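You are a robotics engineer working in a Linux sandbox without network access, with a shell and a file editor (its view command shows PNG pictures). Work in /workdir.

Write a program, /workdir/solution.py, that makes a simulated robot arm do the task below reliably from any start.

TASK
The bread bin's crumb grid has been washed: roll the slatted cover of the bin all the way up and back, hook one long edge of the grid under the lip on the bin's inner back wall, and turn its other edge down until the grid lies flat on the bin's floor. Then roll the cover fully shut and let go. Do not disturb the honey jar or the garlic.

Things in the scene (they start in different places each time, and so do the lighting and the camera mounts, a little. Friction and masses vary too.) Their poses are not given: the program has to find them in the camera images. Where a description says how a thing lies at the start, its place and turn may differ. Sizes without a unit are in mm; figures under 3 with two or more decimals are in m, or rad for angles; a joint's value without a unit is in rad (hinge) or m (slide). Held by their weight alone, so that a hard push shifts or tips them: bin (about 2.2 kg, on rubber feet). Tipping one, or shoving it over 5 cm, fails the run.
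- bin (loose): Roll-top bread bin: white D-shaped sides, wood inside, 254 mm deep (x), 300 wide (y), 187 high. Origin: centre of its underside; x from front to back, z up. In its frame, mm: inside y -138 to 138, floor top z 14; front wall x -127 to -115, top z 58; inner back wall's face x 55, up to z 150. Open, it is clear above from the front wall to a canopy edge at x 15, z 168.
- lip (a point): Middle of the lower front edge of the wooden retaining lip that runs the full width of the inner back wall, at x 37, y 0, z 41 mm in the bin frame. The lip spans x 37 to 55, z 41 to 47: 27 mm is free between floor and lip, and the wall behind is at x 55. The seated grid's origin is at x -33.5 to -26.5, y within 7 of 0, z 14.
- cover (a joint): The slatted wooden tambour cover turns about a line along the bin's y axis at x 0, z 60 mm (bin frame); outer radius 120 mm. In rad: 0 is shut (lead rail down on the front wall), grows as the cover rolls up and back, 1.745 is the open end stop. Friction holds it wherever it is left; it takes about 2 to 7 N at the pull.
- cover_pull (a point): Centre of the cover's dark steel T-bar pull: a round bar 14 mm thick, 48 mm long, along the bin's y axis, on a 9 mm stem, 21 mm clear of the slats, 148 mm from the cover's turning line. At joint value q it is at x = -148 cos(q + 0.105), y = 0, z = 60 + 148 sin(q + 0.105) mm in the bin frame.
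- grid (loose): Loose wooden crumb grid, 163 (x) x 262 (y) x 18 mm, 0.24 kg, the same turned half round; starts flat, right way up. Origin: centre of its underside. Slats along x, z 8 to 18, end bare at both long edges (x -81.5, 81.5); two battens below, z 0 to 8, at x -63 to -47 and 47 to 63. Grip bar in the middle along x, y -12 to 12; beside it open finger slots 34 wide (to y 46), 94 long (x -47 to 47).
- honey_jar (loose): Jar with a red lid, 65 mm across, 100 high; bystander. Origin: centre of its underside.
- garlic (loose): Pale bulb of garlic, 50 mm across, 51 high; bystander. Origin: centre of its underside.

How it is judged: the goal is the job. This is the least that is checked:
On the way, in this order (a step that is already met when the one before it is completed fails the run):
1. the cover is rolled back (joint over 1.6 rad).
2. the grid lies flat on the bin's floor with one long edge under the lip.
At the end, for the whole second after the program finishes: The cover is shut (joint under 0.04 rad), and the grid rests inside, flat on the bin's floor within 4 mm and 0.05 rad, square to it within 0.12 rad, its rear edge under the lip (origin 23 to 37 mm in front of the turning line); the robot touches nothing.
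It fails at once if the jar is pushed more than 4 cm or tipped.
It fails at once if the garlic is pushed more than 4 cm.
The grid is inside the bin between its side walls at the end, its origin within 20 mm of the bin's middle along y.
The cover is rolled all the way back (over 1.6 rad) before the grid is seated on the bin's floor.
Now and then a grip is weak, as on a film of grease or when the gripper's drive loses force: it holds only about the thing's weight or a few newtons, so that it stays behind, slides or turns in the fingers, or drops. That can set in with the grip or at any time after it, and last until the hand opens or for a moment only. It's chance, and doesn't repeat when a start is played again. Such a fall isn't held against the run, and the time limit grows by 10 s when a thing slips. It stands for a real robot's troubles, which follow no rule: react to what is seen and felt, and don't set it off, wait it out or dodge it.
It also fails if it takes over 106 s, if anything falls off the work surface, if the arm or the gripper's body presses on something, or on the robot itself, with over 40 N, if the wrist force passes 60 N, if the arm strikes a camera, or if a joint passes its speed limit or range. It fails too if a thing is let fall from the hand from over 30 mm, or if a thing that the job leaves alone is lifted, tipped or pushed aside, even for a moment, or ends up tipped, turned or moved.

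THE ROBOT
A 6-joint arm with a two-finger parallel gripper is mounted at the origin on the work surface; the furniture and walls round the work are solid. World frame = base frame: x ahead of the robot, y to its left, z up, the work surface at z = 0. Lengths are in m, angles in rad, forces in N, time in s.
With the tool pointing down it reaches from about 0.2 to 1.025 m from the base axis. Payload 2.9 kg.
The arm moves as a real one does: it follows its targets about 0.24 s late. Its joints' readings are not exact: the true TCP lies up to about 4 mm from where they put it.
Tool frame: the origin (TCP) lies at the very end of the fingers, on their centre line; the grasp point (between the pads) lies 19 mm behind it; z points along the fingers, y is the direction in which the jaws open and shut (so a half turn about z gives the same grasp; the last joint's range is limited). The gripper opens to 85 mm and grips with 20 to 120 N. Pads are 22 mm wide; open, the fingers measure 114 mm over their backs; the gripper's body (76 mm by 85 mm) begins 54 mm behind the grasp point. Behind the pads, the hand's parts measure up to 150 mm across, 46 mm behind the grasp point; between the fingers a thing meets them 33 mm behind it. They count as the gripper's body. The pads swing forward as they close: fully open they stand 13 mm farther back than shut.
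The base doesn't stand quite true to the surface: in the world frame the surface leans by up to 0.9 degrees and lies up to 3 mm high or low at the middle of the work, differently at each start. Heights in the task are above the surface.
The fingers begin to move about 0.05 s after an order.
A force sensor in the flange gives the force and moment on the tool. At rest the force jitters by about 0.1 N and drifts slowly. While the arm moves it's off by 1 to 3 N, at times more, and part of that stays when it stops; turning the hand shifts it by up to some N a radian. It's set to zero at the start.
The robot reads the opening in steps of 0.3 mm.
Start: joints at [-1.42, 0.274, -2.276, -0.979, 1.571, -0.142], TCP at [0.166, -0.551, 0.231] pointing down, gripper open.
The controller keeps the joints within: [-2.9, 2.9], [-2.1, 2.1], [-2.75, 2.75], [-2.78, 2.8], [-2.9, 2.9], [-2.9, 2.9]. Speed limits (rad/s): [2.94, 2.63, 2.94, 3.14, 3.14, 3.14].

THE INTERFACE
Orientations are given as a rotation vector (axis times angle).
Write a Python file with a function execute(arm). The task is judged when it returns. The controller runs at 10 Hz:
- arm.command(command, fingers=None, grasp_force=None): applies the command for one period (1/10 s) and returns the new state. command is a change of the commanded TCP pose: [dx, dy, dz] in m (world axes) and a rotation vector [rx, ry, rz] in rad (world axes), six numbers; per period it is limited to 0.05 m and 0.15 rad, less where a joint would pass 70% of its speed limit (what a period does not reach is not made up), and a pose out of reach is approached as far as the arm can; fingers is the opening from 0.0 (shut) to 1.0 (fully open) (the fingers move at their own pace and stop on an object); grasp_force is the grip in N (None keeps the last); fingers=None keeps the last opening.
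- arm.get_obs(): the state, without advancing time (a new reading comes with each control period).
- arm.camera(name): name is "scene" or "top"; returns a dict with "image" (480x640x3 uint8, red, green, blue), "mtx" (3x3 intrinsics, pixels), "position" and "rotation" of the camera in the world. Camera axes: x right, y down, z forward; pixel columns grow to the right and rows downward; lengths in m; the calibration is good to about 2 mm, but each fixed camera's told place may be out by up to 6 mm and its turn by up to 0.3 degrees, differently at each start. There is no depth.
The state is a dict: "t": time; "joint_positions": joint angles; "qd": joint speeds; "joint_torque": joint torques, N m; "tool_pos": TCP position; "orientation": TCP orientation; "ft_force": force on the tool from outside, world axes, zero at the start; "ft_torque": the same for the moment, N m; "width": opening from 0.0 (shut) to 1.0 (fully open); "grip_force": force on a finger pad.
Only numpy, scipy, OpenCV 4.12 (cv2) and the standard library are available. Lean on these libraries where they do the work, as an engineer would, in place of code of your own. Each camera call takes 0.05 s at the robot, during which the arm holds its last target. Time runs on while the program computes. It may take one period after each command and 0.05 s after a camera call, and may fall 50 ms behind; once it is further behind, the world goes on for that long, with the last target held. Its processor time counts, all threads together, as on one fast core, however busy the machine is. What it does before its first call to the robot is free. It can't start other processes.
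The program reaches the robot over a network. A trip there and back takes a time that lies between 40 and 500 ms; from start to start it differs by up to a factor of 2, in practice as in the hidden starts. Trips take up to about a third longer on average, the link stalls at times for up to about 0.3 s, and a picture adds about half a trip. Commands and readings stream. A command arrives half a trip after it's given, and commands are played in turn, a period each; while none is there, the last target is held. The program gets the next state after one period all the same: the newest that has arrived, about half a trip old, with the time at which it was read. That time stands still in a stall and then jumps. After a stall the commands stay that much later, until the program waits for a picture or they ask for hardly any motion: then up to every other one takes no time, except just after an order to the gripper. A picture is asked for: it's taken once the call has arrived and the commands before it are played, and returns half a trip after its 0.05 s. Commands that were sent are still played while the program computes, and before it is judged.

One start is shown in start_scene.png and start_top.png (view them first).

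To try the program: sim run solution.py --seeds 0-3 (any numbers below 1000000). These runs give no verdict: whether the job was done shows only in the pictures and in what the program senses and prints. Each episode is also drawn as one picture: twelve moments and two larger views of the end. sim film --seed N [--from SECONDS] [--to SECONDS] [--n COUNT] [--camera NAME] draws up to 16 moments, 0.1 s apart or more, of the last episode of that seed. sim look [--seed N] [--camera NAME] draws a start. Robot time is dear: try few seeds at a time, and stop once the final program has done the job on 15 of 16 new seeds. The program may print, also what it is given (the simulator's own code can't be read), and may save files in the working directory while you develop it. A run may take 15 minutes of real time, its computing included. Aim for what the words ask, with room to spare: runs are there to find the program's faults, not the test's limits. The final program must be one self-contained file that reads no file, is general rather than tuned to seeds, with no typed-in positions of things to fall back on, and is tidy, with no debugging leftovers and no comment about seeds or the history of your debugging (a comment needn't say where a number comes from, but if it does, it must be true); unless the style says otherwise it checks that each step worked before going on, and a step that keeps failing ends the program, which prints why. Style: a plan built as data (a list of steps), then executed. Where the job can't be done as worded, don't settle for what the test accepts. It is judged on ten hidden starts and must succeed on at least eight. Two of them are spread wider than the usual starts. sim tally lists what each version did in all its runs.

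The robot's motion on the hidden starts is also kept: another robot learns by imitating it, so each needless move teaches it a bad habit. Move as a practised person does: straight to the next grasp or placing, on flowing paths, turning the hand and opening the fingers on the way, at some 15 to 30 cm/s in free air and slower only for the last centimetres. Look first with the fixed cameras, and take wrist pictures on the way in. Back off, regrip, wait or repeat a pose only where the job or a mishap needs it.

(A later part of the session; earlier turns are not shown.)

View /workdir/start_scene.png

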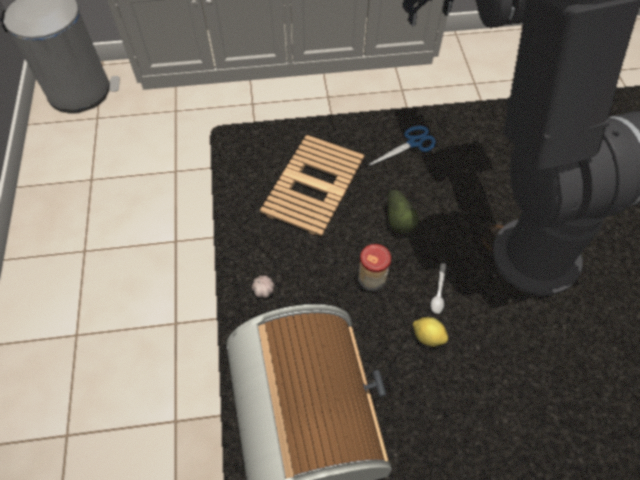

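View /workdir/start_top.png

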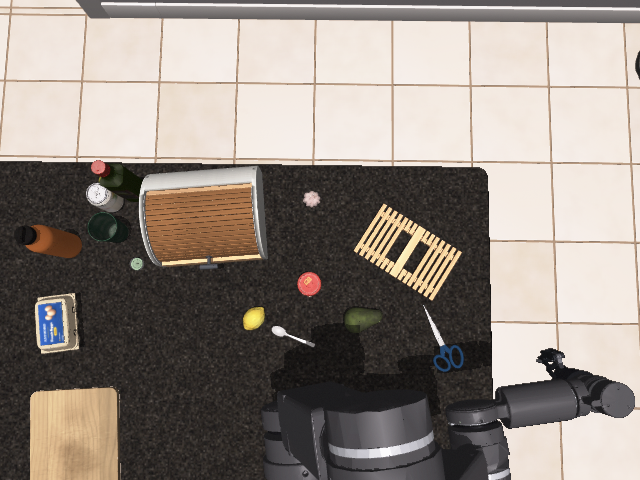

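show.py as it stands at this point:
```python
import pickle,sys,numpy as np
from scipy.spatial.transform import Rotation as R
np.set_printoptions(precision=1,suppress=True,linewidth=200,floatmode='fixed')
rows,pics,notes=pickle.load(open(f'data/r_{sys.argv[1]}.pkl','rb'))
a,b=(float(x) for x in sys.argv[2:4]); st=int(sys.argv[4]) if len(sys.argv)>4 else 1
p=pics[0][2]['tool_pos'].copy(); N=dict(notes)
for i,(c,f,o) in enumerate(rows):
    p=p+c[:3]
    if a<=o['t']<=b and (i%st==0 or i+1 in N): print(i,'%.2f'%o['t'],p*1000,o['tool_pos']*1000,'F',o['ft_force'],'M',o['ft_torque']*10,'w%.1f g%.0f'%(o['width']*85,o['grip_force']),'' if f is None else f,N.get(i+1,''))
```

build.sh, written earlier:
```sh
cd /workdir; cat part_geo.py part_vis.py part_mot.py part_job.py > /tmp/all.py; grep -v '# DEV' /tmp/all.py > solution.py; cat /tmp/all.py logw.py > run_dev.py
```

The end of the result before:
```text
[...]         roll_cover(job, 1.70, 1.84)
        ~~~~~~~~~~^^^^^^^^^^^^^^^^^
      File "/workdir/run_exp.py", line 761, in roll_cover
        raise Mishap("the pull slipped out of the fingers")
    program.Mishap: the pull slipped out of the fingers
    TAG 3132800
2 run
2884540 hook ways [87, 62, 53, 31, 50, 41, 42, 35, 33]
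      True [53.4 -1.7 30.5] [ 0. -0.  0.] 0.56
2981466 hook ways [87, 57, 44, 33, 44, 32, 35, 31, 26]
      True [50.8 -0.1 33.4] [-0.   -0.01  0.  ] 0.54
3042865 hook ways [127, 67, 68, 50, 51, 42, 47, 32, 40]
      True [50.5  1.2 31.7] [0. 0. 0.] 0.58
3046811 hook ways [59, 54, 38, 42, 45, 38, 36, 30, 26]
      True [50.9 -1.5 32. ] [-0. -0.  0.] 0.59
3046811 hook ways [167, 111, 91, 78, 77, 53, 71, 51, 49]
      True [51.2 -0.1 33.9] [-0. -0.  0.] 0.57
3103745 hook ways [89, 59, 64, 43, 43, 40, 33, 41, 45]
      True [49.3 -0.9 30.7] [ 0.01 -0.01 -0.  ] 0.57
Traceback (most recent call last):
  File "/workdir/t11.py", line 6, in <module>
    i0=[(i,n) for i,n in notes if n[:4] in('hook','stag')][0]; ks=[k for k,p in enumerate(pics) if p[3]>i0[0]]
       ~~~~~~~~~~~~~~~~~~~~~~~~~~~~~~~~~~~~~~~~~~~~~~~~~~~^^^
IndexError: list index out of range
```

```bash
cd /workdir; wc -l part_*.py; cat part_geo.py part_mot.py part_job.py
```

```bash
cd /workdir; cat part_vis.py
```

```bash
cd /workdir; cat show.py logw.py t11.py stage.py build.sh; python3 show.py 3132800 3.5 5; sim tally
```

```text
   94 part_geo.py
  395 part_job.py
  172 part_mot.py
  332 part_vis.py
  993 total
"""Open the bread bin, hook the crumb grid under its lip, lay it flat and shut the bin again.

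Both fixed cameras are fitted to edge models of the bin and the grid. The job is the list PLAN at
the end of the file: each step acts, then checks its result, and names the step to go back to.
"""
from collections import Counter, deque, namedtuple

import cv2
import numpy as np
from numpy.linalg import inv, norm
from scipy.optimize import least_squares
from scipy.spatial.transform import Rotation

MM = 1e-3

# ---------------------------------------------------------------------------- geometry

X, Y, Z = np.eye(3)
DOWN = np.diag([1.0, -1.0, -1.0, 1.0])      # the tool pointing down, jaws along y
AXLE_Z, PULL_RADIUS, PULL_PHASE = 60 * MM, 148 * MM, 0.105
COVER_OPEN = 1.745
GROOVE_AT, GROOVE_PITCH = 1.692, 0.115      # rad: one groove of the shut cover, and their spacing
SLATS = 52.25 + 18.125 * np.arange(5)       # mm from the grid's middle to its long slats
SLAT_WIDTH = 12.5                           # mm

SHOULDER_Z, SIDE_OFFSET = 0.3215, 0.0815
UPPER_ARM, FOREARM, WRIST_LINK, TOOL_LENGTH = 0.458, 0.3667, 0.2407, 0.2269


def frame(xyz=(0, 0, 0), yaw=0.0, pitch=0.0, roll=0.0):
    """4x4 pose from a position and z-y-x Euler angles."""
    pose = np.eye(4)
    pose[:3, :3] = Rotation.from_euler("ZYX", [yaw, pitch, roll]).as_matrix()
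    pose[:3, 3] = xyz
    return pose


def shift(xyz, rotvec=(0, 0, 0)):
    """4x4 pose from a position and a rotation vector."""
    pose = np.eye(4)
    pose[:3, :3] = cv2.Rodrigues(np.array(rotvec, float))[0]
    pose[:3, 3] = xyz
    return pose


def euler(pose):
    return Rotation.from_matrix(pose[:3, :3]).as_euler("ZYX")


def apply(pose, points):
    return np.asarray(points) @ pose[:3, :3].T + pose[:3, 3]


def raised(pose, height):
    return shift([0, 0, height]) @ pose


def pull_at(angle):
    """Centre of the T-bar in the bin's frame at a cover angle."""
    a = np.asarray(angle) + PULL_PHASE
    return np.stack([-PULL_RADIUS * np.cos(a), 0 * a, AXLE_Z + PULL_RADIUS * np.sin(a)], -1)


def joints(pose):
    """Joint angles for a TCP pose, in the elbow-up posture that the arm starts in."""
    wrist = pose[:3, 3] - TOOL_LENGTH * pose[:3, 2]
    reach = np.sqrt(wrist[0] ** 2 + wrist[1] ** 2 - SIDE_OFFSET ** 2)
    q1 = np.arctan2(wrist[1], wrist[0]) - np.arctan2(SIDE_OFFSET, reach)
    tool = (shift([0, 0, 0], [0, 0, -q1]) @ pose)[:3, :3]
    link = np.arctan2(-tool[2, 2], tool[0, 2])
    r, z = reach - WRIST_LINK * np.sin(link), wrist[2] - SHOULDER_Z - WRIST_LINK * np.cos(link)
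    cosine = (r * r + z * z - UPPER_ARM ** 2 - FOREARM ** 2) / (2 * UPPER_ARM * FOREARM)
    q3 = -np.arccos(np.clip(cosine, -1, 1))
    q2 = np.arctan2(r, z) + np.arctan2(FOREARM * np.sin(q3), UPPER_ARM + FOREARM * np.cos(q3))
    return np.array([q1, q2, q3, link - q2 + q3,
                     np.arccos(-tool[1, 2]), np.arctan2(-tool[1, 0], -tool[1, 1])])


def tool_pose(q):
    """The TCP pose for joint angles."""
    pitches = np.cumsum([q[1], -q[2], q[3]])
    links = np.array([UPPER_ARM, FOREARM, WRIST_LINK])
    wrist = shift([links @ np.sin(pitches), SIDE_OFFSET, SHOULDER_Z + links @ np.cos(pitches)],
                  (pitches[2] - np.pi / 2) * Y)
    hand = shift([0, 0, 0], (q[4] - np.pi / 2) * X) @ shift([0, 0, 0], -q[5] * Z) @ DOWN
    return shift([0, 0, 0], q[0] * Z) @ wrist @ hand @ shift(TOOL_LENGTH * Z)


def wrist_link_height(pose):
    """Height of the fourth joint, which dips when the hand leans toward the base."""
    q = joints(pose)
    return SHOULDER_Z + UPPER_ARM * np.cos(q[1]) + FOREARM * np.cos(q[1] - q[2])


# ---------------------------------------------------------------------------- motion

PERIOD = 0.1
FAST, BRISK, SLOW = 0.28, 0.12, 0.05        # m/s
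ACCELERATION = 0.6                          # m/s^2
TURN_LEVER = 0.28                           # m of path that one radian of turn counts as
ELBOW_PLANNED, ELBOW_LIMIT = -2.71, -2.738
JOINT_STEP = 0.16                           # rad per period, below where the controller cuts a move short
FRICTION = np.array([2.2, 5.5, 4.2, 2.4, 2.8, 2.8]) * 1e-3   # rad that each joint's servo trails by
TRIM_RATE, TRIM_BELOW = 0.3, 0.03           # a servo trims off this share a period, below this step in rad
EASE_GAIN = 0.006 * MM                      # opening per period and newton of excess pad force
FULL_OPENING = 85 * MM

# One stretch of a path: its end, its speed, how far its end may be rounded, the opening to take on it.
Leg = namedtuple("Leg", "pose speed blend opening", defaults=(0.0, None))


def to_vector(pose):
    return np.r_[pose[:3, 3], TURN_LEVER * euler(pose @ DOWN)]


def to_pose(vector):
    return frame(vector[:3], *(vector[3:] / TURN_LEVER)) @ DOWN


def trajectory(start, legs):
    """One (pose, opening) per period along the legs, with rounded corners and limited acceleration."""
    knots = [to_vector(start)] + [to_vector(leg.pose) for leg in legs]
    points, owners = [knots[0]], [0]
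    for i, leg in enumerate(legs):
        a, b, c = knots[i], knots[i + 1], knots[min(i + 2, len(legs))]
        blend = leg.blend if i + 1 < len(legs) else 0
        enter, leave = (b + (p - b) * min(blend / (norm(p - b) + 1e-9), 0.5) for p in (a, c))
        straight = np.linspace(points[-1], enter, int(norm(enter - points[-1]) / MM) + 4)[1:]
        u = np.linspace(0, 1, int((norm(enter - b) + norm(leave - b)) / MM) + 4)[1:, None]
        points += [*straight, *((1 - u) ** 2 * enter + 2 * u * (1 - u) * b + u ** 2 * leave)]
        owners += [i] * len(straight) + [min(i + (v > 0.5), len(legs) - 1) for v in u[:, 0]]
    moving = np.r_[True, norm(np.diff(points, axis=0), axis=1) > 1e-7]
    points, owners = np.array(points)[moving], np.array(owners)[moving]
    if len(points) < 3:
        return [(legs[-1].pose, legs[-1].opening)]

    steps = np.diff(points, axis=0)
    lengths = norm(steps, axis=1)
    bends = norm(np.diff(steps / lengths[:, None], axis=0), axis=1) / np.maximum(lengths[1:], 0.5 * MM)
    limit = np.array([leg.speed for leg in legs])[owners] ** 2
    limit = np.r_[0, np.minimum(limit[1:-1], 1.5 * ACCELERATION / (bends + 1e-6)), 0]
    gain = 2 * ACCELERATION * np.r_[0, np.cumsum(lengths)]
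    speed = np.sqrt(np.minimum(np.minimum.accumulate(limit - gain) + gain,
                               np.minimum.accumulate((limit + gain)[::-1])[::-1] - gain).clip(0))
    times = np.r_[0, np.cumsum(2 * lengths / (speed[1:] + speed[:-1]))]
    ticks = np.linspace(0, times[-1], int(np.ceil(times[-1] / PERIOD)) + 1)[1:]
    path = np.stack([np.interp(ticks, times, column) for column in points.T], 1)
    return [(to_pose(p), legs[i].opening) for p, i in zip(path, owners[np.searchsorted(times, ticks)])]


def unfolded(pose, elbow):
    """The pose, moved away from the base as far as the elbow needs."""
    outward = shift(MM * np.r_[pose[:2, 3], 0] / norm(pose[:2, 3]))
    while joints(pose)[2] < elbow:
        pose = outward @ pose
    return pose


def crossing(start, end, blend, opening=None):
    """Legs for a fast move to `end`: straight, or bowed out where that passes too near the base."""
    line_poses = [to_pose(v) for v in np.linspace(to_vector(start), to_vector(end), 6)[1:-1]]
    if all(joints(pose)[2] > ELBOW_PLANNED for pose in line_poses):
        line_poses = []
    return [Leg(unfolded(pose, ELBOW_PLANNED + 0.03), FAST, 1.0, opening) for pose in line_poses] + \
           [Leg(end, FAST, blend, opening)]


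class Robot:
    """Streams absolute poses to the arm, in steps that its controller never has to cut short."""

    def __init__(self, arm):
        self.arm = arm
        self.state = arm.get_obs()
        self.target = self.sent = self.pose
        self.angles = joints(self.target)
        self.drag, self.trim = np.zeros(6), np.zeros(6)
        self.light_grip = None              # the pad force to keep while working the cover
        self.opening = FULL_OPENING

    @property
    def pose(self):
        return shift(self.state["tool_pos"], self.state["orientation"])

    @property
    def force(self):
        return np.asarray(self.state["ft_force"])

    @property
    def width(self):
        return self.state["width"] * FULL_OPENING

    def send(self, pose, opening=None, grip=None):
        """Command one pose, leading each joint that turns back by the friction it has to break."""
        self.target = unfolded(pose, ELBOW_LIMIT)
        step = joints(self.target) - self.angles
        fingers = None
        if self.light_grip is not None:
            opening = self.opening + EASE_GAIN * (self.state["grip_force"] - self.light_grip)
        if opening not in (None, self.opening):
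            self.opening, fingers = opening, opening / FULL_OPENING
        self.drag = np.clip(self.drag + 6 * step, -FRICTION, FRICTION)
        periods = int(abs(step).max() / JOINT_STEP) + 1
        for _ in range(periods):
            self.angles += step / periods
            lead = self.drag - self.trim
            if self.light_grip is None:     # the servos do not trim while the hand works against something
                self.trim += TRIM_RATE * lead / (1 + (abs(step).max() / TRIM_BELOW) ** 10)
            sent = tool_pose(self.angles + lead)
            turn = Rotation.from_matrix(sent[:3, :3] @ self.sent[:3, :3].T).as_rotvec()
            self.state = self.arm.command(np.r_[sent[:3, 3] - self.sent[:3, 3], turn], fingers, grip)
            self.sent = sent

    def move(self, legs, stop=lambda: False):
        """Follow the legs; False if `stop` ended the move early."""
        for pose, opening in trajectory(self.target, legs):
            self.send(pose, opening)
            if stop():
                return False
        return True

    def give_way(self):
        """Drop the part of the motion that the arm had not yet made when it met something."""
        self.target = self.pose

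    def hold(self, done, periods):
        """Keep the target until `done`, for at most so many periods."""
        for _ in range(periods):
            if done():
                return True
            self.send(self.target)
        return done()

    def arrive(self, within):
        """Let the arm catch up with its target."""
        return self.hold(lambda: norm(self.pose[:3, 3] - self.target[:3, 3]) < within, 8)

    def grip(self, force):
        self.send(self.target, 0.0, force)
        self.hold(lambda: self.state["grip_force"] > 0.4 * force or self.width < 5 * MM, 15)

    def ease_grip(self, force):
        """From now on hold with about this pad force, less than the gripper's least setting."""
        self.opening, self.light_grip = self.width + 0.15 * MM, force

    def jolt(self, limit):
        """A test for a quick change of force; the sensor's slow drift does not set it off."""
        recent = deque([self.force], maxlen=6)

        def test():
            recent.append(self.force)
            return norm(recent[-1] - recent[0]) > limit
        return test

    def release(self, opening):
        self.light_grip = None
        self.send(self.target, opening)
        self.hold(lambda: self.state["grip_force"] < 2, 8)

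    def shoot(self):
        """Shots from both cameras, the top one first."""
        shots = [self.arm.camera(name) for name in ("top", "scene")]
        self.state = self.arm.get_obs()
        self.trim = self.drag.copy()
        return shots


# ---------------------------------------------------------------------------- the job

PULL_OPENING, PULL_GRIP, PULL_LIGHT_GRIP = 70 * MM, 20, 9
PULL_DEPTH = 13 * MM                        # how far the TCP goes past the bar's centre
PULL_CREEP = 0.015                          # the pads gain this share of the way on the turning bar,
PULL_HEADROOM = 2 * MM                      # so they start this far behind its centre
GRID_OPENING, GRID_GRIP = 44 * MM, 40
GRID_LEAN = 0.25                            # the hand leans to the front, clear of the canopy
TRAVEL_Z, CARRY_Z = 0.24, 0.25              # TCP heights that clear the bin, empty and with the grid
WRIST_LINK_Z = 0.163                        # the wrist link's joint stays above this, clear of the jar
VIEWPOINT = frame([0.37, 0, 0.33]) @ DOWN   # an arm posture that hides little from the cameras
ATTEMPTS = 3

# The grid's way in: x and z of its rear top edge in the bin (mm), its tilt, the speed, the rounding.
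Station = namedtuple("Station", "x z tilt speed blend")
ABOVE_BIN = Station(-25, 240, 0.20, FAST, 0.0)
WAY_IN = [Station(0, 150, 0.34, 0.18, 0.04),
          Station(24, 62, 0.38, 0.15, 0.02),
          Station(29, 33, 0.36, SLOW, 0.008),
          Station(48, 32, 0.27, SLOW, 0.003),
          Station(51.5, 32, 0.20, SLOW, 0.005),
          Station(51.5, 33.5, 0.0, 0.08, 0.0)]


class Mishap(Exception):
    """A step did not work; the job can be picked up again after a fresh look."""


class GiveUp(Exception):
    """The job cannot be finished."""


class Job:
    """The robot and what is known about the scene."""

    def __init__(self, arm):
        self.robot = Robot(arm)
        self.corrections = self.surface = self.bin = self.cover = None
        self.grid = None                    # where the grid lies, or lay before it was taken
        self.grid_home = None               # a clear place for it on the counter
        self.held = None                    # the TCP in the grid's frame, while it is in the hand
        self.side_error = 0.0               # arm against cameras, along the bin's y
        self.seated = False

    def pictures(self, shots=None):
        return [Picture(shot, c) for shot, c in zip(shots or self.robot.shoot(), self.corrections)]

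    def find_bin(self, pictures):
        pose = refine_bin(pictures, self.bin)
        if pose is None:
            raise Mishap("the bin is not where it was")
        self.bin = pose

    def has_grid(self):
        return 17 * MM < self.robot.width < 30 * MM

    def has_pull(self):
        return 42 * MM < self.robot.width < 54 * MM and self.robot.state["grip_force"] > 2

    def pull_hands(self, angles, way):
        """The hand on the bar's two ends as the cover is rolled open (way 1) or shut (way -1).

        It leans sideways if the bin is too near for the elbow.
        """
        def hand(angle, roll):
            place = pull_at(angle) + PULL_CREEP * (pull_at(angle) - pull_at(self.cover))
            place += [-way * PULL_HEADROOM, self.side_error, 0]
            return self.bin @ frame(place, roll=roll) @ DOWN @ shift(PULL_DEPTH * Z)

        for roll in -np.sign(self.bin[1, 3]) * np.arange(0, 0.5, 0.02):
            if min(joints(hand(angle, roll))[2] for angle in (0, 0.25, 0.5)) > ELBOW_PLANNED:
                return [hand(angle, roll) for angle in angles]
        raise GiveUp("the pull is too near the base to be reached")

    def grid_hand(self, x, z, tilt):
        """The hand that holds the grid's rear top edge at (x, z) mm in the bin."""
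        return self.bin @ grid_in_bin(x, z, tilt) @ self.held

    def station_leg(self, station):
        """The leg to a station; high up, the grid is tilted more if the elbow needs it."""
        for extra in np.arange(0, 0.3 if station.z > 50 else 0.01, 0.02):
            hand = self.grid_hand(station.x, station.z, station.tilt + extra)
            if joints(hand)[2] > ELBOW_PLANNED:
                break
        return Leg(hand, station.speed, station.blend)

    def way_out(self, grid):
        """Legs that take the held grid from a pose in the bin back along the way in."""
        x, _, z = apply(inv(self.bin) @ grid, [81.5 * MM, 0, 18 * MM]) / MM
        hooked = z < 45 and x > 30
        stations = [s for s in WAY_IN[3::-1] if s.z > z + 10 or hooked and s.x < x]
        return [self.station_leg(s) for s in stations + [ABOVE_BIN]]

    def in_bin(self, pose):
        x, y, z = (inv(self.bin) @ pose)[:3, 3]
        return abs(x) < 0.14 and abs(y) < 0.05 and z < 0.19

    def lies_seated(self, grid):
        local = inv(self.bin) @ grid
        return bool(np.all(abs(local[:3, 3] - [-30 * MM, 0, 14 * MM]) < np.array([10, 12, 7]) * MM) and
                    np.all(abs(euler(local)) < 0.08))

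    def facing_bin(self, grid):
        """Of the grid's two equal turns, the one nearer to the bin's."""
        return grid if grid[:3, 0] @ self.bin[:3, 0] >= 0 else grid @ frame(yaw=np.pi)


def at_height(pose, z):
    return raised(pose, z - pose[2, 3])


def approach(robot, hand, opening, slow_zone):
    """Rise clear of the bin, cross over with the fingers opening, and come down to `hand`."""
    start, legs = robot.target, []
    above = unfolded(at_height(hand, max(TRAVEL_Z, hand[2, 3] + 0.035)), ELBOW_PLANNED)
    if start[2, 3] < TRAVEL_Z - 0.02:
        start = at_height(start, TRAVEL_Z)
        legs.append(Leg(start, FAST, 0.5 * (TRAVEL_Z - robot.target[2, 3])))
    legs += crossing(start, above, 0.1, opening)
    legs += [Leg(raised(hand, slow_zone), FAST, 0.01), Leg(hand, SLOW)]
    if not robot.move(legs, robot.jolt(12)):
        robot.give_way()
        raise Mishap("the hand met something on its way")


def look_over(job):
    shots = job.robot.shoot()
    job.corrections, job.surface, bin_pose, grid, support = survey(shots)
    cover = cover_angle(job.pictures(shots), bin_pose)
    if support[0] < 80 or support[1] < 90 or cover is None:
        raise Mishap("the bin, its pull or the grid does not show clearly")
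    job.bin, job.cover = bin_pose, max(cover, 0.0)
    job.grid = job.grid_home = job.facing_bin(grid)


def roll_cover(job, near, beyond):
    """Pinch the pull, roll the cover briskly to `near`, go on slowly until its stop is felt, let go.

    The pinch is light, so that the pads slide before the stiff arm can wrench the bin.
    """
    robot = job.robot
    robot.grip(PULL_GRIP)
    if not job.has_pull():
        raise Mishap("the fingers missed the pull")
    robot.ease_grip(PULL_LIGHT_GRIP)
    way = np.sign(beyond - near)
    angles = np.linspace(job.cover, near, 16)[1:] if way * (near - job.cover) > 0 else []
    *sweep, at_near, at_beyond = job.pull_hands([*angles, near, beyond], way)
    onward = (at_beyond - at_near)[:3, 3] / norm((at_beyond - at_near)[:3, 3])
    efforts = []

    def stopped():
        if (robot.pose - at_near)[:3, 3] @ onward > -12 * MM:
            efforts.append(-robot.force @ onward)
        return not job.has_pull() or len(efforts) > 2 and efforts[-1] > np.median(efforts) + 6

    if robot.move([Leg(hand, 0.1, 0.02) for hand in sweep] + [Leg(at_beyond, 0.016)], stopped):
        robot.hold(stopped, 4)
    slipped = not job.has_pull()
    robot.give_way()
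    robot.release(PULL_OPENING)
    if slipped:
        raise Mishap("the pull slipped out of the fingers")


def reach_pull(job):
    approach(job.robot, *job.pull_hands([job.cover], 1), PULL_OPENING, 0.012)
    job.robot.arrive(4 * MM)


def roll_open(job):
    roll_cover(job, 1.70, 1.84)
    job.cover = COVER_OPEN


def grid_grasp(grid):
    """The TCP in the grid's frame: at its middle, or further forward where the hand can lean less."""
    for lean in np.arange(GRID_LEAN, -0.1, -0.02):
        held = frame([-4 * MM - 0.127 * min(GRID_LEAN - lean, 0.18), 0, 7.5 * MM], pitch=-lean) @ DOWN
        if wrist_link_height(grid @ held) > WRIST_LINK_Z:
            break
    return held


def reach_grid(job):
    """Bring the fingers into the grid's slots; while the arm settles, check the cover."""
    approach(job.robot, job.grid @ grid_grasp(job.grid), GRID_OPENING, 0.018)
    pictures = job.pictures()
    job.find_bin(pictures)
    if not job.in_bin(job.grid):
        job.cover = cover_angle(pictures, job.bin)
        if job.cover is None or job.cover < 1.68:
            raise Mishap("the cover is not rolled all the way back")


def carry_grid(job):
    robot = job.robot
    robot.grip(GRID_GRIP)
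    if not job.has_grid():
        raise Mishap("the fingers missed the grid's bar")
    job.held = grid_grasp(job.grid)
    if job.in_bin(job.grid):
        legs = job.way_out(job.grid)
    else:
        lifted = unfolded(at_height(robot.target, CARRY_Z), ELBOW_PLANNED)
        legs = [Leg(lifted, FAST, 0.12)] + crossing(lifted, job.station_leg(ABOVE_BIN).pose, 0.0)
    jolt = robot.jolt(12)
    if robot.move(legs, lambda: not job.has_grid() or jolt() and robot.pose[2, 3] > 0.1):
        return
    job.held = None
    if not job.has_grid():
        raise Mishap("the grid slipped out of the fingers")
    robot.give_way()
    raise Mishap("the grid met something on its way")


def sight_grid(job):
    """Measure how the held grid stands to the bin, which cancels the arm's and the cameras' errors."""
    robot = job.robot
    robot.arrive(8 * MM)
    pictures = job.pictures()
    job.find_bin(pictures)
    expected = robot.pose @ inv(job.held)
    grid, support = refine_grid(pictures, expected, [5 * MM] * 3 + [0.01, 0.03, 0.01])
    print('sight', support, np.round(1000 * (inv(expected) @ grid)[:3, 3], 1), np.round(euler(inv(expected) @ grid), 3))  # DEV
    if support < 120:
        grid, support = search_grid(pictures, expected, [0.01, 0.003, 0.005, 0.01, 0.25, 0.01])
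    job.held = inv(grid) @ robot.pose
    body_corner = apply(inv(job.bin) @ job.grid_hand(*WAY_IN[3][:3]), [38 * MM, 0, -0.127])
    if support < 120 or body_corner[0] > 14 * MM or wrist_link_height(job.grid_hand(*WAY_IN[-1][:3])) < 0.15:
        job.held = None
        raise Mishap("the grid has turned in the fingers")
    job.side_error = np.clip(job.held[1, 3], -8 * MM, 8 * MM)


def lay_grid(job):
    robot = job.robot
    free = robot.force

    def upset():
        return not job.has_grid() or norm(robot.force - free) > 13

    if not robot.move([job.station_leg(station) for station in WAY_IN], upset):
        robot.give_way()
        raise Mishap("the grid caught on the bin" if job.has_grid() else "the grid slipped out of the fingers")
    robot.arrive(2 * MM)
    robot.release(GRID_OPENING)
    job.grid, job.held = robot.pose @ inv(job.held), None


def reach_pull_again(job):
    """Bring the fingers to the pull; while the arm settles, check that the grid is seated."""
    approach(job.robot, *job.pull_hands([job.cover], -1), PULL_OPENING, 0.008)
    if job.seated:
        job.robot.arrive(4 * MM)
        return
    grid, support = refine_grid(job.pictures(), job.grid, [3 * MM, 5 * MM, 8 * MM, 0.02, 0.08, 0.02])
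    print('seat', support, np.round(1000 * (inv(job.bin) @ grid)[:3, 3], 1), np.round(euler(inv(job.bin) @ grid), 3))  # DEV
    job.seated = support > 50 and job.lies_seated(grid)
    if not job.seated:
        raise Mishap("the grid does not lie flat in the bin")


def roll_shut(job):
    roll_cover(job, 0.04, -0.07)


def withdraw(job):
    robot = job.robot
    robot.move([Leg(unfolded(raised(robot.target, 0.07), ELBOW_PLANNED), FAST)])
    pictures = job.pictures()
    job.find_bin(pictures)
    if not cover_is_shut(pictures, job.bin):
        raise Mishap("the cover is not shut")


def put_grid_back(job):
    """Lower a badly held grid on to its clear place, where the counter turns it flat."""
    robot = job.robot
    hand = job.grid_home @ grid_grasp(job.grid_home)
    start, above = (at_height(pose, CARRY_Z + 0.06) for pose in (robot.target, hand))
    robot.move([Leg(start, FAST, 0.03), *crossing(start, above, 0.08), Leg(raised(hand, 0.1), FAST)],
               lambda: not job.has_grid())
    robot.send(robot.target, grip=PULL_GRIP)
    free = robot.force
    robot.move([Leg(hand, 0.04)], lambda: not job.has_grid() or norm(robot.force - free) > 15)
    robot.arrive(3 * MM)


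def find_grid(job, pictures):
    """Find the grid after it was lost: on the counter or in the bin, flat or propped up."""
    x, y, yaw = spot_grid(pictures[0], job.bin)
    spotted = job.surface @ frame([x, y, 0], yaw)
    grid, support = refine_grid(pictures, spotted, [0.01, 0.01, 0.005, 0.03, 0.03, 0.1])
    for guess, spread in ((job.bin @ frame([-0.04, 0, 0.04], pitch=0.2), [0.02, 0.005, 0.02, 0.03, 0.25, 0.03]),
                          (raised(spotted, 0.03), [0.015, 0.015, 0.025, 0.25, 0.25, 0.1])):
        if support < 200:
            grid, support = max((grid, support), search_grid(pictures, guess, spread), key=lambda fit: fit[1])
    print('found', support, np.round(1000 * (inv(job.bin) @ grid)[:3, 3], 1), np.round(euler(inv(job.bin) @ grid), 3))  # DEV
    if support < 100:
        raise GiveUp("the grid cannot be found")
    if (inv(job.surface) @ grid)[2, 3] < -5 * MM or grid[2, 2] < 0.7:
        raise GiveUp("the grid lies upside down or too steeply to be taken")
    job.grid = job.facing_bin(grid)
    job.seated = job.lies_seated(job.grid)


def recover(job):
    """Get clear after a mishap and bring what is known up to date."""
    robot = job.robot
    if job.bin is None:
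        return
    if job.has_grid() and robot.opening == 0:
        if job.held is not None:
            robot.move(job.way_out(robot.pose @ inv(job.held)), lambda: not job.has_grid())
            if job.has_grid():
                return
        else:
            put_grid_back(job)
    job.held = None
    robot.release(PULL_OPENING if robot.width > GRID_OPENING else GRID_OPENING)
    clear = unfolded(at_height(robot.target, max(robot.target[2, 3], TRAVEL_Z)), ELBOW_PLANNED)
    if job.cover is not None and norm((clear - job.grid)[:2, 3]) < 0.08 and not job.in_bin(job.grid):
        robot.move([Leg(clear, FAST)])
        grid, support = refine_grid(job.pictures(), job.grid, [0.01, 0.01, 0.003, 0.02, 0.02, 0.1])
        print('stayed', support)  # DEV
        if support > 150:
            job.grid = grid
            return
    robot.move([Leg(clear, FAST, 0.03), *crossing(clear, VIEWPOINT, 0.0)])
    robot.arrive(0.01)
    pictures = job.pictures()
    job.bin = refine_bin(pictures, job.bin)
    job.cover = None if job.bin is None else cover_angle(pictures, job.bin)
    if job.cover is None:
        raise GiveUp("the bin or its pull cannot be found")
    if not job.seated:
        find_grid(job, pictures)


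def unseen(job):
    return job.bin is None


def cover_in_the_way(job):
    return not job.seated and job.cover < 1.68


def grid_lies_loose(job):
    return not job.seated and job.held is None


def grid_is_held(job):
    return job.held is not None


def always(job):
    return True


Step = namedtuple("Step", "name action needed")
PLAN = [
    Step("look over the counter", look_over, unseen),
    Step("reach for the pull", reach_pull, cover_in_the_way),
    Step("roll the cover open", roll_open, cover_in_the_way),
    Step("reach for the grid", reach_grid, grid_lies_loose),
    Step("carry the grid over the bin", carry_grid, grid_lies_loose),
    Step("sight the grid against the bin", sight_grid, grid_is_held),
    Step("hook the grid under the lip and lay it flat", lay_grid, grid_is_held),
    Step("reach for the pull again", reach_pull_again, always),
    Step("roll the cover shut", roll_shut, always),
    Step("let go and check the cover", withdraw, always),
]


def execute(arm):
    job = Job(arm)
    failures = Counter()
    try:
        while True:
            try:
                for step in PLAN:
                    if step.needed(job):
                        step.action(job)
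                        arm.notes.append((len(arm.rows), step.name)); print('.', step.name, round(job.robot.state['t'], 1), job.cover, np.round(job.bin[:2, 3], 4))  # DEV
                print("Done: the grid is seated and the cover is shut.")
                return
            except Mishap as mishap:
                print(f"{job.robot.state['t']:.1f} s, {step.name}: {mishap}")
                failures[step.name] += 1
                if failures[step.name] == ATTEMPTS:
                    raise GiveUp(f"'{step.name}' failed {ATTEMPTS} times") from None
                recover(job)
    except GiveUp as reason:
        print(f"Giving up: {reason}.")
```

```text
# ---------------------------------------------------------------------------- vision

BRIGHT, WOODEN = 0, 1                       # the picture channel that falls across an edge
GAMMA, EDGE_BIAS = 1.8, 0.18                # with this gamma, bright things look so many pixels too small


class Picture:
    """One camera image, with the camera's told pose times a correction."""

    def __init__(self, shot, correction=np.eye(4)):
        self.rgb = shot["image"].astype(np.float32)
        self.mtx = np.asarray(shot["mtx"])
        self.view = inv(shift(shot["position"], shot["rotation"]) @ correction)
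        self.channels = 255 * (self.rgb[..., 1] / 255) ** GAMMA, self.rgb[..., 0] - self.rgb[..., 2]

    def project(self, points, pose=np.eye(4)):
        p = apply(self.view @ pose, points) @ self.mtx.T
        return p[..., :2] / p[..., 2:]

    def eye(self, pose):
        """The camera's place in a thing's frame."""
        return inv(self.view @ pose)[:3, 3]


def sample(image, pixels):
    return cv2.remap(image, pixels.astype(np.float32), None, cv2.INTER_LINEAR)


def edge(points, along, outward, channel):
    """Edge samples as rows: place, direction along, direction in which the channel falls, channel."""
    ones = np.ones((len(points), 1))
    return np.hstack([np.asarray(points) * MM, along * ones, outward * ones, channel * ones])


def line(start, end, count, outward, channel):
    along = np.subtract(end, start)
    return edge(np.linspace(start, end, count), along / norm(along), outward, channel)


def arc(radius, y, first, last, count, flare, channel):
    """An edge round the cover's turning line, falling away from the bin's middle."""
    a = np.linspace(first, last, count)[:, None]
    radial = Z * np.sin(a) - X * np.cos(a)
    return edge(radius * radial + [0, y, AXLE_Z / MM], X * np.sin(a) + Z * np.cos(a),
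                np.sign(y) * Y + flare * radial, channel)


def body_edges(eye):
    """The edges of the bin's body that show from `eye`; sizes in mm."""
    x, y, z = eye / MM
    horizon = min(np.arctan2(z - 60, -x) + np.arccos(127 / np.hypot(x, z - 60)), np.pi)
    back_x, back_z = -127 * np.cos(horizon), 60 + 127 * np.sin(horizon)
    edges = [line([back_x, -135, back_z], [back_x, 135, back_z], 24, X, BRIGHT),
             line([56, -125, 172], [56, 125, 172], 16, X, WOODEN)]
    for side in (-1, 1):
        edges.append(line([-127, 40 * side, 58], [-127, 125 * side, 58], 10, -X, BRIGHT))
        if y * side > 170:
            edges.append(line([-115, 150 * side, 4.5], [115, 150 * side, 4.5], 24, side * Y - Z, BRIGHT))
        elif y * side < 130:
            rim = arc(127, 150 * side, 0.4, 2.7, 30, 1, BRIGHT)
            sight = eye - rim[:, :3]
            edges.append(rim[np.sum(sight * (rim[:, 6:9] - side * Y), 1) > 0.4 * norm(sight, axis=1)])
    return np.vstack(edges)


def bin_edges(eye):
    """The body's edges and the two ends of the nearly shut cover."""
    x, y, z = eye / MM
    edges = [body_edges(eye)]
    for side in (-1, 1):
        slant = (y * side - 138) / (z - 180)
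        if slant > 0.5:
            edges.append(arc(127, 138 * side, 0.7, 1.75, 20, 0, WOODEN))
        elif slant > 0:
            edges.append(arc(124, 135.5 * side, 0.7, 1.75, 20, 0, WOODEN))
        else:
            edges.append(arc(119.2, 135.5 * side, 0.7, 1.75, 20, 1, WOODEN))
    return np.vstack(edges)


def grid_outline(eye):
    """The edges of the grid's top face that cannot be taken for one another; sizes in mm."""
    edges = []
    for side in (-1, 1):
        for y, falls in ((12, 1), (46, -1), (131, 1)):
            edges.append(line([-38, y * side, 18], [38, y * side, 18], 6, falls * side * Y, BRIGHT))
        ends = [[81.5 * side, y, 18] for y in np.r_[-5, 5, SLATS, -SLATS]]
        edges.append(edge(ends, Y, side * X, BRIGHT))
        edges.append(edge([[47 * side, y, 18] for y in (-37, -20.5, 20.5, 37)], Y, -side * X, BRIGHT))
    return np.vstack(edges)


def grid_edges(eye):
    """The grid's outline and the gaps between its slats."""
    gaps = [(y + SLAT_WIDTH / 2, 1) for y in SLATS[:-1]] + [(y - SLAT_WIDTH / 2, -1) for y in SLATS[1:]]
    return np.vstack([grid_outline(eye)] +
                     [edge([[x, y * side, 18] for x in (-73, -36, 0, 36, 73)], X, falls * side * Y, BRIGHT)
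                      for y, falls in gaps for side in (-1, 1)])


def find_edges(picture, pose, model, reach):
    """Search `reach` pixels across each model edge: the points found, their pixels and normals."""
    edges = model(picture.eye(pose))
    points = edges[:, :3]
    pixels = picture.project(points, pose)
    along = picture.project(points + MM * edges[:, 3:6], pose) - pixels
    along /= norm(along, axis=1, keepdims=True)
    normals = along[:, ::-1] * [-1, 1]
    normals *= np.sign(np.sum((picture.project(points + MM * edges[:, 6:9], pose) - pixels) * normals, 1))[:, None]
    steps = np.arange(-reach - 1, reach + 1.01, 0.25)
    profiles = 0
    for aside in (-1.5, -0.5, 0.5, 1.5):
        taps = (pixels + aside * along)[:, None] + steps[:, None] * normals[:, None]
        profiles += np.where(edges[:, 9:] == BRIGHT, *(sample(c, taps) for c in picture.channels)) / 4
    fall = cv2.GaussianBlur(profiles[:, :-4] - profiles[:, 4:], (0, 1), 1.5)
    best = fall[:, 1:-1].argmax(1) + 1
    a, b, c = (fall[np.arange(len(best)), best + k] for k in (-1, 0, 1))
    offset = steps[best + 2] + 0.25 * np.clip(0.5 * (a - c) / (a - 2 * b + c - 1e-6), -1, 1)
    height, width = picture.rgb.shape[:2]
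    offset += EDGE_BIAS * (edges[:, 9] == BRIGHT)
    found = (b > 6) & (abs(offset) < reach) & np.all((pixels > 3) & (pixels < [width - 4, height - 4]), 1)
    return points[found], (pixels + offset[:, None] * normals)[found], normals[found]


def adjust(sights, poses, spread, reaches, start=None):
    """Fit parameters, with a zero-mean prior of the given spread, to the pictures.

    `sights` lists (picture, edge model) and `poses(parameters)` gives the model's pose for each.
    Returns the parameters and the number of edge points that agree with them in each sight.
    """
    spread = np.asarray(spread)
    units = np.zeros(len(spread)) if start is None else start / spread
    for reach in reaches:
        found = [find_edges(picture, pose, model, reach)
                 for (picture, model), pose in zip(sights, poses(units * spread))]

        def misses(units):
            return [np.sum((picture.project(points, pose) - pixels) * normals, 1)
                    for (picture, _), pose, (points, pixels, normals) in zip(sights, poses(units * spread), found)]

        def residuals(units):
            miss = np.concatenate(misses(units)) / (reach / 5)
            return np.r_[0.6 * miss / (1 + miss ** 2 / 2) ** 0.35, units]

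        units = least_squares(residuals, units, method="lm", max_nfev=3 * (len(units) + 1)).x
    return units * spread, [int(np.sum(abs(miss) < 0.6)) for miss in misses(units)]


def match_outline(picture, image, height, template, yaws):
    """Best (x, y, yaw) for a template in the plan view of a horizontal plane ahead of the robot."""
    cell = 6 * MM
    xs, ys = np.arange(0.15, 1.0, cell), np.arange(-0.7, 0.7, cell)
    plane = np.stack(np.broadcast_arrays(xs, ys[:, None], height), -1)
    plan = sample(cv2.GaussianBlur(image, (0, 0), 1.0), picture.project(plane))
    u, v = np.meshgrid(*[cell * np.arange(-35, 36)] * 2)
    matches = []
    for yaw in yaws:
        c, s = np.cos(yaw) / MM, np.sin(yaw) / MM
        kernel = sum(weight * area / area.sum() for weight, area in template(c * u + s * v, c * v - s * u))
        _, score, _, (i, j) = cv2.minMaxLoc(cv2.filter2D(plan, -1, kernel))
        matches.append((score, xs[i], ys[j], yaw))
    return np.array(max(matches)[1:])


def spot_bin(top):
    def template(x, y):
        wood = (abs(x + 37) < 97) & (abs(y) < 138)
        return (1, wood), (-1, (abs(x + 37) < 117) & (abs(y) < 158) & ~wood)

    return match_outline(top, top.channels[WOODEN].clip(0, 120), 0.14, template, np.arange(-0.8, 0.81, 0.08))


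def spot_grid(top, bin_pose):
    def template(x, y):
        body = (abs(x) < 81.5) & (abs(y) < 131)
        slots = (abs(x) < 47) & (abs(abs(y) - 29) < 17)
        return (1, body & ~slots), (-0.6, slots), (-0.5, (abs(x) < 100) & (abs(y) < 150) & ~body)

    wood = top.channels[WOODEN].clip(0, 120)
    box = MM * np.array([[x, y, z] for x in (-127, 127) for y in (-150, 150) for z in (0, 150)])
    cv2.fillConvexPoly(wood, cv2.convexHull(top.project(box, bin_pose).astype(np.int32)), 15)
    return match_outline(top, wood, 18 * MM, template, np.arange(-np.pi / 2, np.pi / 2, np.pi / 30))


def cover_colours(picture, bin_pose, angles):
    """Colours along the cover's width, one row for each angle round the turning line."""
    points = np.stack(np.broadcast_arrays(-0.1195 * np.cos(angles)[:, None], np.linspace(-0.12, 0.12, 120),
                                          AXLE_Z + 0.1195 * np.sin(angles)[:, None]), -1)
    return sample(picture.rgb, picture.project(points, bin_pose))


def groove_angle(pictures, bin_pose, near):
    """The cover's angle from the grooves between its slats, which repeat: the one nearest to `near`."""
    angles = np.arange(1.0, 1.0 + 6 * GROOVE_PITCH, GROOVE_PITCH / 55)
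    shade = sum(cover_colours(picture, bin_pose, angles)[..., 1].mean(1) for picture in pictures)
    depth = np.polyval(np.polyfit(angles, shade, 3), angles) - shade
    phase = np.angle(depth @ np.exp(2j * np.pi * (angles - GROOVE_AT - near) / GROOVE_PITCH))
    return near + GROOVE_PITCH * phase / (2 * np.pi)


def cover_is_shut(pictures, bin_pose):
    """The grooves are in their shut places, and the paler canopy shows just behind the cover's tail."""
    def paleness(first, last):
        colours = np.vstack([cover_colours(picture, bin_pose, np.linspace(first, last, 6)) for picture in pictures])
        return np.median(colours[..., 1] / (colours[..., 0] + 1))

    print('shut', paleness(1.85, 1.9) - paleness(1.6, 1.78), groove_angle(pictures, bin_pose, 0.0))  # DEV
    return paleness(1.85, 1.9) > paleness(1.6, 1.78) + 0.04 and abs(groove_angle(pictures, bin_pose, 0.0)) < 0.02


def cover_angle(pictures, bin_pose):
    """The cover's angle, from where its blue-grey T-bar stands out, or None if it does not show."""
    angles = np.arange(-0.1, 1.85, 0.005)
    centres = pull_at(angles)

    def colours(picture, radius, half_length):
        ring = MM * np.array([(s * radius, y) for s in (-1, 1) for y in (-19, -14, -9, 9, 14, 19)] +
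                             [(r, s * half_length) for s in (-1, 1) for r in (-3, 0, 3)])
        across = np.cross(picture.eye(bin_pose) - centres, Y)
        across /= norm(across, axis=1, keepdims=True)
        points = centres[:, None] + across[:, None] * ring[:, :1] + ring[:, 1:] * Y
        return sample(picture.rgb, picture.project(points, bin_pose))

    score = 0
    for picture in pictures:
        inner, outer = colours(picture, 4.5, 21), colours(picture, 9.5, 27)
        blue_in, blue_out = ((c[..., 2] - c[..., 0]) / (c.mean(-1) + 30) for c in (inner, outer))
        contrast = np.tanh((blue_in - blue_out) / 0.12) * np.tanh(norm(inner - outer, axis=-1) / 40)
        score += contrast.mean(1) * np.clip(1 + blue_in.mean(1) / 0.15, 0, 1)
    if score.max() < 0.25:
        return None
    peak = abs(angles - angles[score.argmax()]) < 0.1
    angle = np.average(angles, weights=peak * (score - 0.7 * score.max()).clip(0))
    return groove_angle(pictures, bin_pose, angle) if angle < 0.9 else angle


def survey(shots):
    """Fit the cameras' errors, the surface, the bin and the grid together.

    Returns the cameras' corrections, the surface's frame, the two poses and the edge support.
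    """
    pictures = [Picture(shot) for shot in shots]
    bin_place = spot_bin(pictures[0])
    grid_place = spot_grid(pictures[0], frame([*bin_place[:2], 0], bin_place[2]))
    middle = np.r_[(bin_place + grid_place)[:2] / 2, 0]
    cameras = [(inv(picture.view), picture.view) for picture in pictures]

    def unpack(p):
        surface = shift(middle + p[12] * Z, [*p[13:15], 0]) @ shift(-middle)
        things = [surface @ shift([x, y, 0], yaw * Z) for x, y, yaw in (bin_place + p[15:18], grid_place + p[18:])]
        return [shift(p[0:3], p[3:6]), shift(p[6:9], p[9:12])], surface, things

    def poses(p):
        errors, _, things = unpack(p)
        return [pose @ error @ view @ thing for (pose, view), error in zip(cameras, errors) for thing in things]

    spread = np.r_[([3 * MM] * 3 + [0.0025] * 3) * 2, 2 * MM, 0.008, 0.008, [0.05, 0.05, 0.3] * 2]
    p = None
    for grid_model, reaches in ((grid_outline, (7, 4)), (grid_edges, (2, 1.5))):
        sights = [(picture, model) for picture in pictures for model in (bin_edges, grid_model)]
        p, support = adjust(sights, poses, spread, reaches, p)
    errors, surface, (bin_pose, grid_pose) = unpack(p)
    return [inv(error) for error in errors], surface, bin_pose, grid_pose, support


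def refine(pictures, pose, model, spread, reaches):
    """Fit one thing's pose near a guess: the pose and its edge support."""
    p, support = adjust([(picture, model) for picture in pictures],
                        lambda p: [pose @ shift(p[:3], p[3:])] * len(pictures), spread, reaches)
    return pose @ shift(p[:3], p[3:]), sum(support)


def refine_bin(pictures, pose):
    """The bin's pose after it may have slid, or None."""
    for nudge in 25 * MM * np.array([0 * X, X, -X, Y, -Y, X + Y, X - Y, Y - X, -X - Y]):
        found, support = refine(pictures, pose @ shift(nudge), body_edges,
                                [0.01, 0.01, 1e-5, 1e-5, 1e-5, 0.03], (6, 3, 1.5))
        if support > 90:
            return found
    return None


def refine_grid(pictures, pose, spread):
    """The grid's pose near a guess, and its edge support."""
    fits = [refine(pictures, pose, grid_edges, spread, (2, 1.5))]
    pose, _ = refine(pictures, pose, grid_outline, spread, (5, 3))
    fits.append(refine(pictures, pose, grid_edges, spread, (2, 1.5)))
    return max(fits, key=lambda fit: fit[1])


def search_grid(pictures, pose, spread):
    """Look widely round a guess for the grid's stripes: the best pose and its edge support."""
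    gaps = (SLATS[:-1] + SLATS[1:]) / 2
    pairs = [((x, y + 9 * k), (x, y)) for x in (-73, -30, 30, 73) for y in gaps for k in (-1, 1)]
    pairs += [((x, wood), (x, beside)) for x in (-35, 35) for wood, beside in ((6, 17), (52, 41), (125, 137))]
    pairs += [((s * wood, y), (s * beside, y)) for s in (-1, 1)
              for wood, beside, y in ((75, 88, 4), (75, 88, SLATS[1]), (75, 88, SLATS[3]), (54, 40, 37))]
    points = MM * np.array([[x, side * y, 18] for side in (-1, 1) for pair in pairs for x, y in pair])
    random = np.random.default_rng(0)
    best = np.zeros((1, 6))
    for count, width in ((12000, 1.0), (50, 0.35), (50, 0.15), (50, 0.06)):
        tries = (best[:, None] + width * np.asarray(spread) * random.normal(size=(len(best), count, 6))).reshape(-1, 6)
        placed = points @ Rotation.from_rotvec(-tries[:, 3:]).as_matrix() + tries[:, None, :3]
        score = 0
        for picture in pictures:
            shade = sample(picture.channels[BRIGHT], picture.project(placed, pose))
            score += np.tanh(4 * (shade[:, ::2] - shade[:, 1::2]) / (shade[:, ::2] + shade[:, 1::2] + 40)).sum(1)
        best = tries[np.argsort(-score)[:60]]
    fits = [refine_grid(pictures, pose @ shift(p[:3], p[3:]), [0.01] * 3 + [0.1] * 3) for p in best[:30:10]]
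    return max(fits, key=lambda fit: fit[1])


def grid_in_bin(x, z, tilt):
    """The grid's pose in the bin, with its rear top edge at (x, z) mm and its front raised by `tilt`."""
    return frame([x * MM, 0, z * MM], pitch=tilt) @ shift([-81.5 * MM, 0, -18 * MM])


def grid_resting_in_bin(pictures, bin_pose):
    """Try the few ways the grid can rest in the bin: its pose, the edge support, whether it is seated.

    Wood on wood shows too faintly for a free fit, so another way has to beat seated clearly.
    """
    ways = [(51.5, 32, 0.0), (52, 59, -0.2), (43, 57, 0.07)]          # seated; twice on top of the lip
    ways += [(x, 25, np.arctan2(45, x + 111)) for x in range(44, -40, -14)]     # leaning on the front wall
    fits = [max((refine(pictures, bin_pose @ shift(y * Y) @ grid_in_bin(*way), grid_edges,
                        [3 * MM, 3 * MM, 2 * MM, 0.005, 0.015, 0.01], (2, 1.5)) for y in (-4 * MM, 4 * MM)),
                key=lambda fit: fit[1]) for way in ways]
    print('ways', [f[1] for f in fits])  # DEV
    other = max(fits[1:], key=lambda fit: fit[1])
    return (*fits[0], True) if other[1] < fits[0][1] + 10 else (*other, False)
```

```text
import pickle,sys,numpy as np
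from scipy.spatial.transform import Rotation as R
np.set_printoptions(precision=1,suppress=True,linewidth=200,floatmode='fixed')
rows,pics,notes=pickle.load(open(f'data/r_{sys.argv[1]}.pkl','rb'))
a,b=(float(x) for x in sys.argv[2:4]); st=int(sys.argv[4]) if len(sys.argv)>4 else 1
p=pics[0][2]['tool_pos'].copy(); N=dict(notes)
for i,(c,f,o) in enumerate(rows):
    p=p+c[:3]
    if a<=o['t']<=b and (i%st==0 or i+1 in N): print(i,'%.2f'%o['t'],p*1000,o['tool_pos']*1000,'F',o['ft_force'],'M',o['ft_torque']*10,'w%.1f g%.0f'%(o['width']*85,o['grip_force']),'' if f is None else f,N.get(i+1,''))

import pickle as _pk
class _Log:
    def __init__(s,arm): s.a=arm; s.rows=[]; s.pics=[]; s.n=0; s.notes=[]
    def get_obs(s): return s.a.get_obs()
    def command(s,c,fingers=None,grasp_force=None):
        o=s.a.command(c,fingers,grasp_force); s.rows.append((np.array(c),fingers,o)); return o
    def camera(s,n):
        c=s.a.camera(n); s.pics.append((n,c,s.a.get_obs(),len(s.rows))); return c
_execute=execute
def execute(arm):
    global LOG
    LOG=L=_Log(arm)
    try: _execute(L)
    finally:
        tag='%d'%abs([p for p in L.pics if p[0]=='top'][0][1]['position'][0]*1e7); print('TAG',tag)
        _pk.dump((L.rows,L.pics,L.notes),open('/workdir/data/r_%s.pkl'%tag,'wb'))
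exec(open('part_geo.py').read()+open('part_vis.py').read())
import pickle,sys,glob,time
cv2.setNumThreads(1)
for f in sorted(glob.glob('data/r_*')):
    rows,pics,notes=pickle.load(open(f,'rb')); cor,S,B,G,sup=survey([pics[0][1],pics[1][1]])
    i0=[(i,n) for i,n in notes if n[:4] in('hook','stag')][0]; ks=[k for k,p in enumerate(pics) if p[3]>i0[0]]
    for k in ks[:4 if i0[1]=='staged' or '3046811' in f else 2:2]:
        p=[Picture(pics[k+j][1],cor[j]) for j in(0,1)]; B=refine_bin([Picture(pics[ks[0]-2+j][1],cor[j]) for j in(0,1)],B); t=time.process_time()
        print(f[7:14],i0[1][:4],end=' '); g,n,se=grid_resting_in_bin(p,B); L=inv(B)@g; print('     ',se,(apply(L,[.0815,0,.018])*1000).round(1),euler(L).round(2),round(time.process_time()-t,2))

def execute(arm):
    job=Job(arm); r=job.robot
    for st in PLAN[:6]: st.action(job)
    def views(name):
        arm.notes.append((len(arm.rows),name)); approach(r,*job.pull_hands([1.745],-1),PULL_OPENING,.008); job.pictures()
        r.move([Leg(raised(r.target,.07),FAST,.03),Leg(VIEWPOINT,FAST)]); r.arrive(.01); job.pictures()
    if job.bin[1,3]>0: legs=[job.station_leg(s) for s in WAY_IN[:2]]+[Leg(job.grid_hand(22,30,.36),SLOW)]
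    else: legs=[job.station_leg(WAY_IN[0]),Leg(job.grid_hand(10,100,.15),.1,.02),Leg(job.grid_hand(42,61,.07),SLOW)]
    r.move(legs); r.arrive(.002); r.release(GRID_OPENING); views('staged')
cd /workdir; cat part_geo.py part_vis.py part_mot.py part_job.py > /tmp/all.py; grep -v '# DEV' /tmp/all.py > solution.py; cat /tmp/all.py logw.py > run_dev.py
28 3.52 [ 403.4 -210.1   86.1] [ 403.9 -209.8  116.4] F [-3.5  2.0  0.1] M [0.3 0.9 0.5] w70.1 g0  
29 3.62 [ 404.3 -210.9   84.2] [ 403.6 -209.4  104.9] F [-3.6  2.2 -0.8] M [0.4 0.7 0.4] w70.1 g0  
30 3.73 [ 404.3 -210.9   84.9] [ 404.0 -209.6   98.3] F [-3.9  1.6 -0.2] M [0.3 0.9 0.4] w70.1 g0  
31 3.83 [ 404.3 -210.9   85.3] [ 404.7 -210.1   93.9] F [-3.4  1.7 -0.0] M [0.3 0.8 0.5] w70.1 g0  
32 3.92 [ 404.2 -211.0   85.6] [ 404.4 -209.9   90.0] F [-4.1  1.2  0.2] M [0.4 0.9 0.6] w70.1 g0  
33 4.03 [ 404.2 -211.0   85.8] [ 404.1 -209.7   87.7] F [-3.3  2.0 -0.2] M [0.4 0.8 0.5] w70.1 g0 0.0 
34 4.12 [ 404.2 -211.0   85.9] [ 404.1 -209.7   87.0] F [-3.6  1.7  0.1] M [0.5 0.8 0.4] w65.5 g0  
35 4.22 [ 404.2 -211.0   86.1] [ 404.2 -209.9   87.0] F [-11.6 -18.2   2.9] M [-35.6  15.0  -2.1] w50.8 g10  
36 4.33 [ 408.9 -214.0   93.5] [ 404.3 -209.7   86.9] F [-7.2  4.0  3.9] M [ 3.6  7.3 -1.8] w47.2 g25 0.600002823249061 
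37 4.42 [ 411.6 -214.4  101.5] [ 404.3 -209.6   86.8] F [-3.6  1.9 -0.2] M [0.4 1.0 0.5] w50.6 g0 0.6011579265580752 
38 4.53 [ 402.1 -210.4   86.2] [ 404.5 -209.8   86.8] F [-3.5  1.9  0.4] M [0.3 0.8 0.4] w51.1 g0 0.823529411764706 
version 1, probe.py: 4 runs, on seeds 0-3; peak wrist force 0 N, highest fall 0 mm, largest shift of a thing to be left alone 0 mm
version 2, probe.py: 20 runs, on seeds 4-23; peak wrist force 0 N, highest fall 0 mm, largest shift of a thing to be left alone 0 mm
version 3, run_exp.py: 2 runs, on seeds 0-1; peak wrist force 39 N, highest fall 0 mm, largest shift of a thing to be left alone 0 mm
version 4, run_exp.py: 1 runs, on seeds 1; peak wrist force 1 N, highest fall 0 mm, largest shift of a thing to be left alone 0 mm
version 5, run_exp.py: 2 runs, on seeds 0-1; peak wrist force 48 N, highest fall 0 mm, largest shift of a thing to be left alone 0 mm
version 6, run_exp.py: 2 runs, on seeds 0-1; peak wrist force 34 N, highest fall 0 mm, largest shift of a thing to be left alone 0 mm
version 7, run_dev.py: 2 runs, on seeds 0-1; peak wrist force 60 N, highest fall 1 mm, largest shift of a thing to be left alone 0 mm
version 8, run_dev.py: 2 runs, on seeds 0-1; peak wrist force 34 N, highest fall 5 mm, largest shift of a thing to be left alone 0 mm
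version 9, run_dev.py: 6 runs, on seeds 2,4,8-9,14-15; peak wrist force 64 N, highest fall 1 mm, largest shift of a thing to be left alone 0 mm
version 10, run_exp.py: 2 runs, on seeds 6-7; peak wrist force 24 N, highest fall 2 mm, largest shift of a thing to be left alone 0 mm
The program as it stands hasn't run.
```

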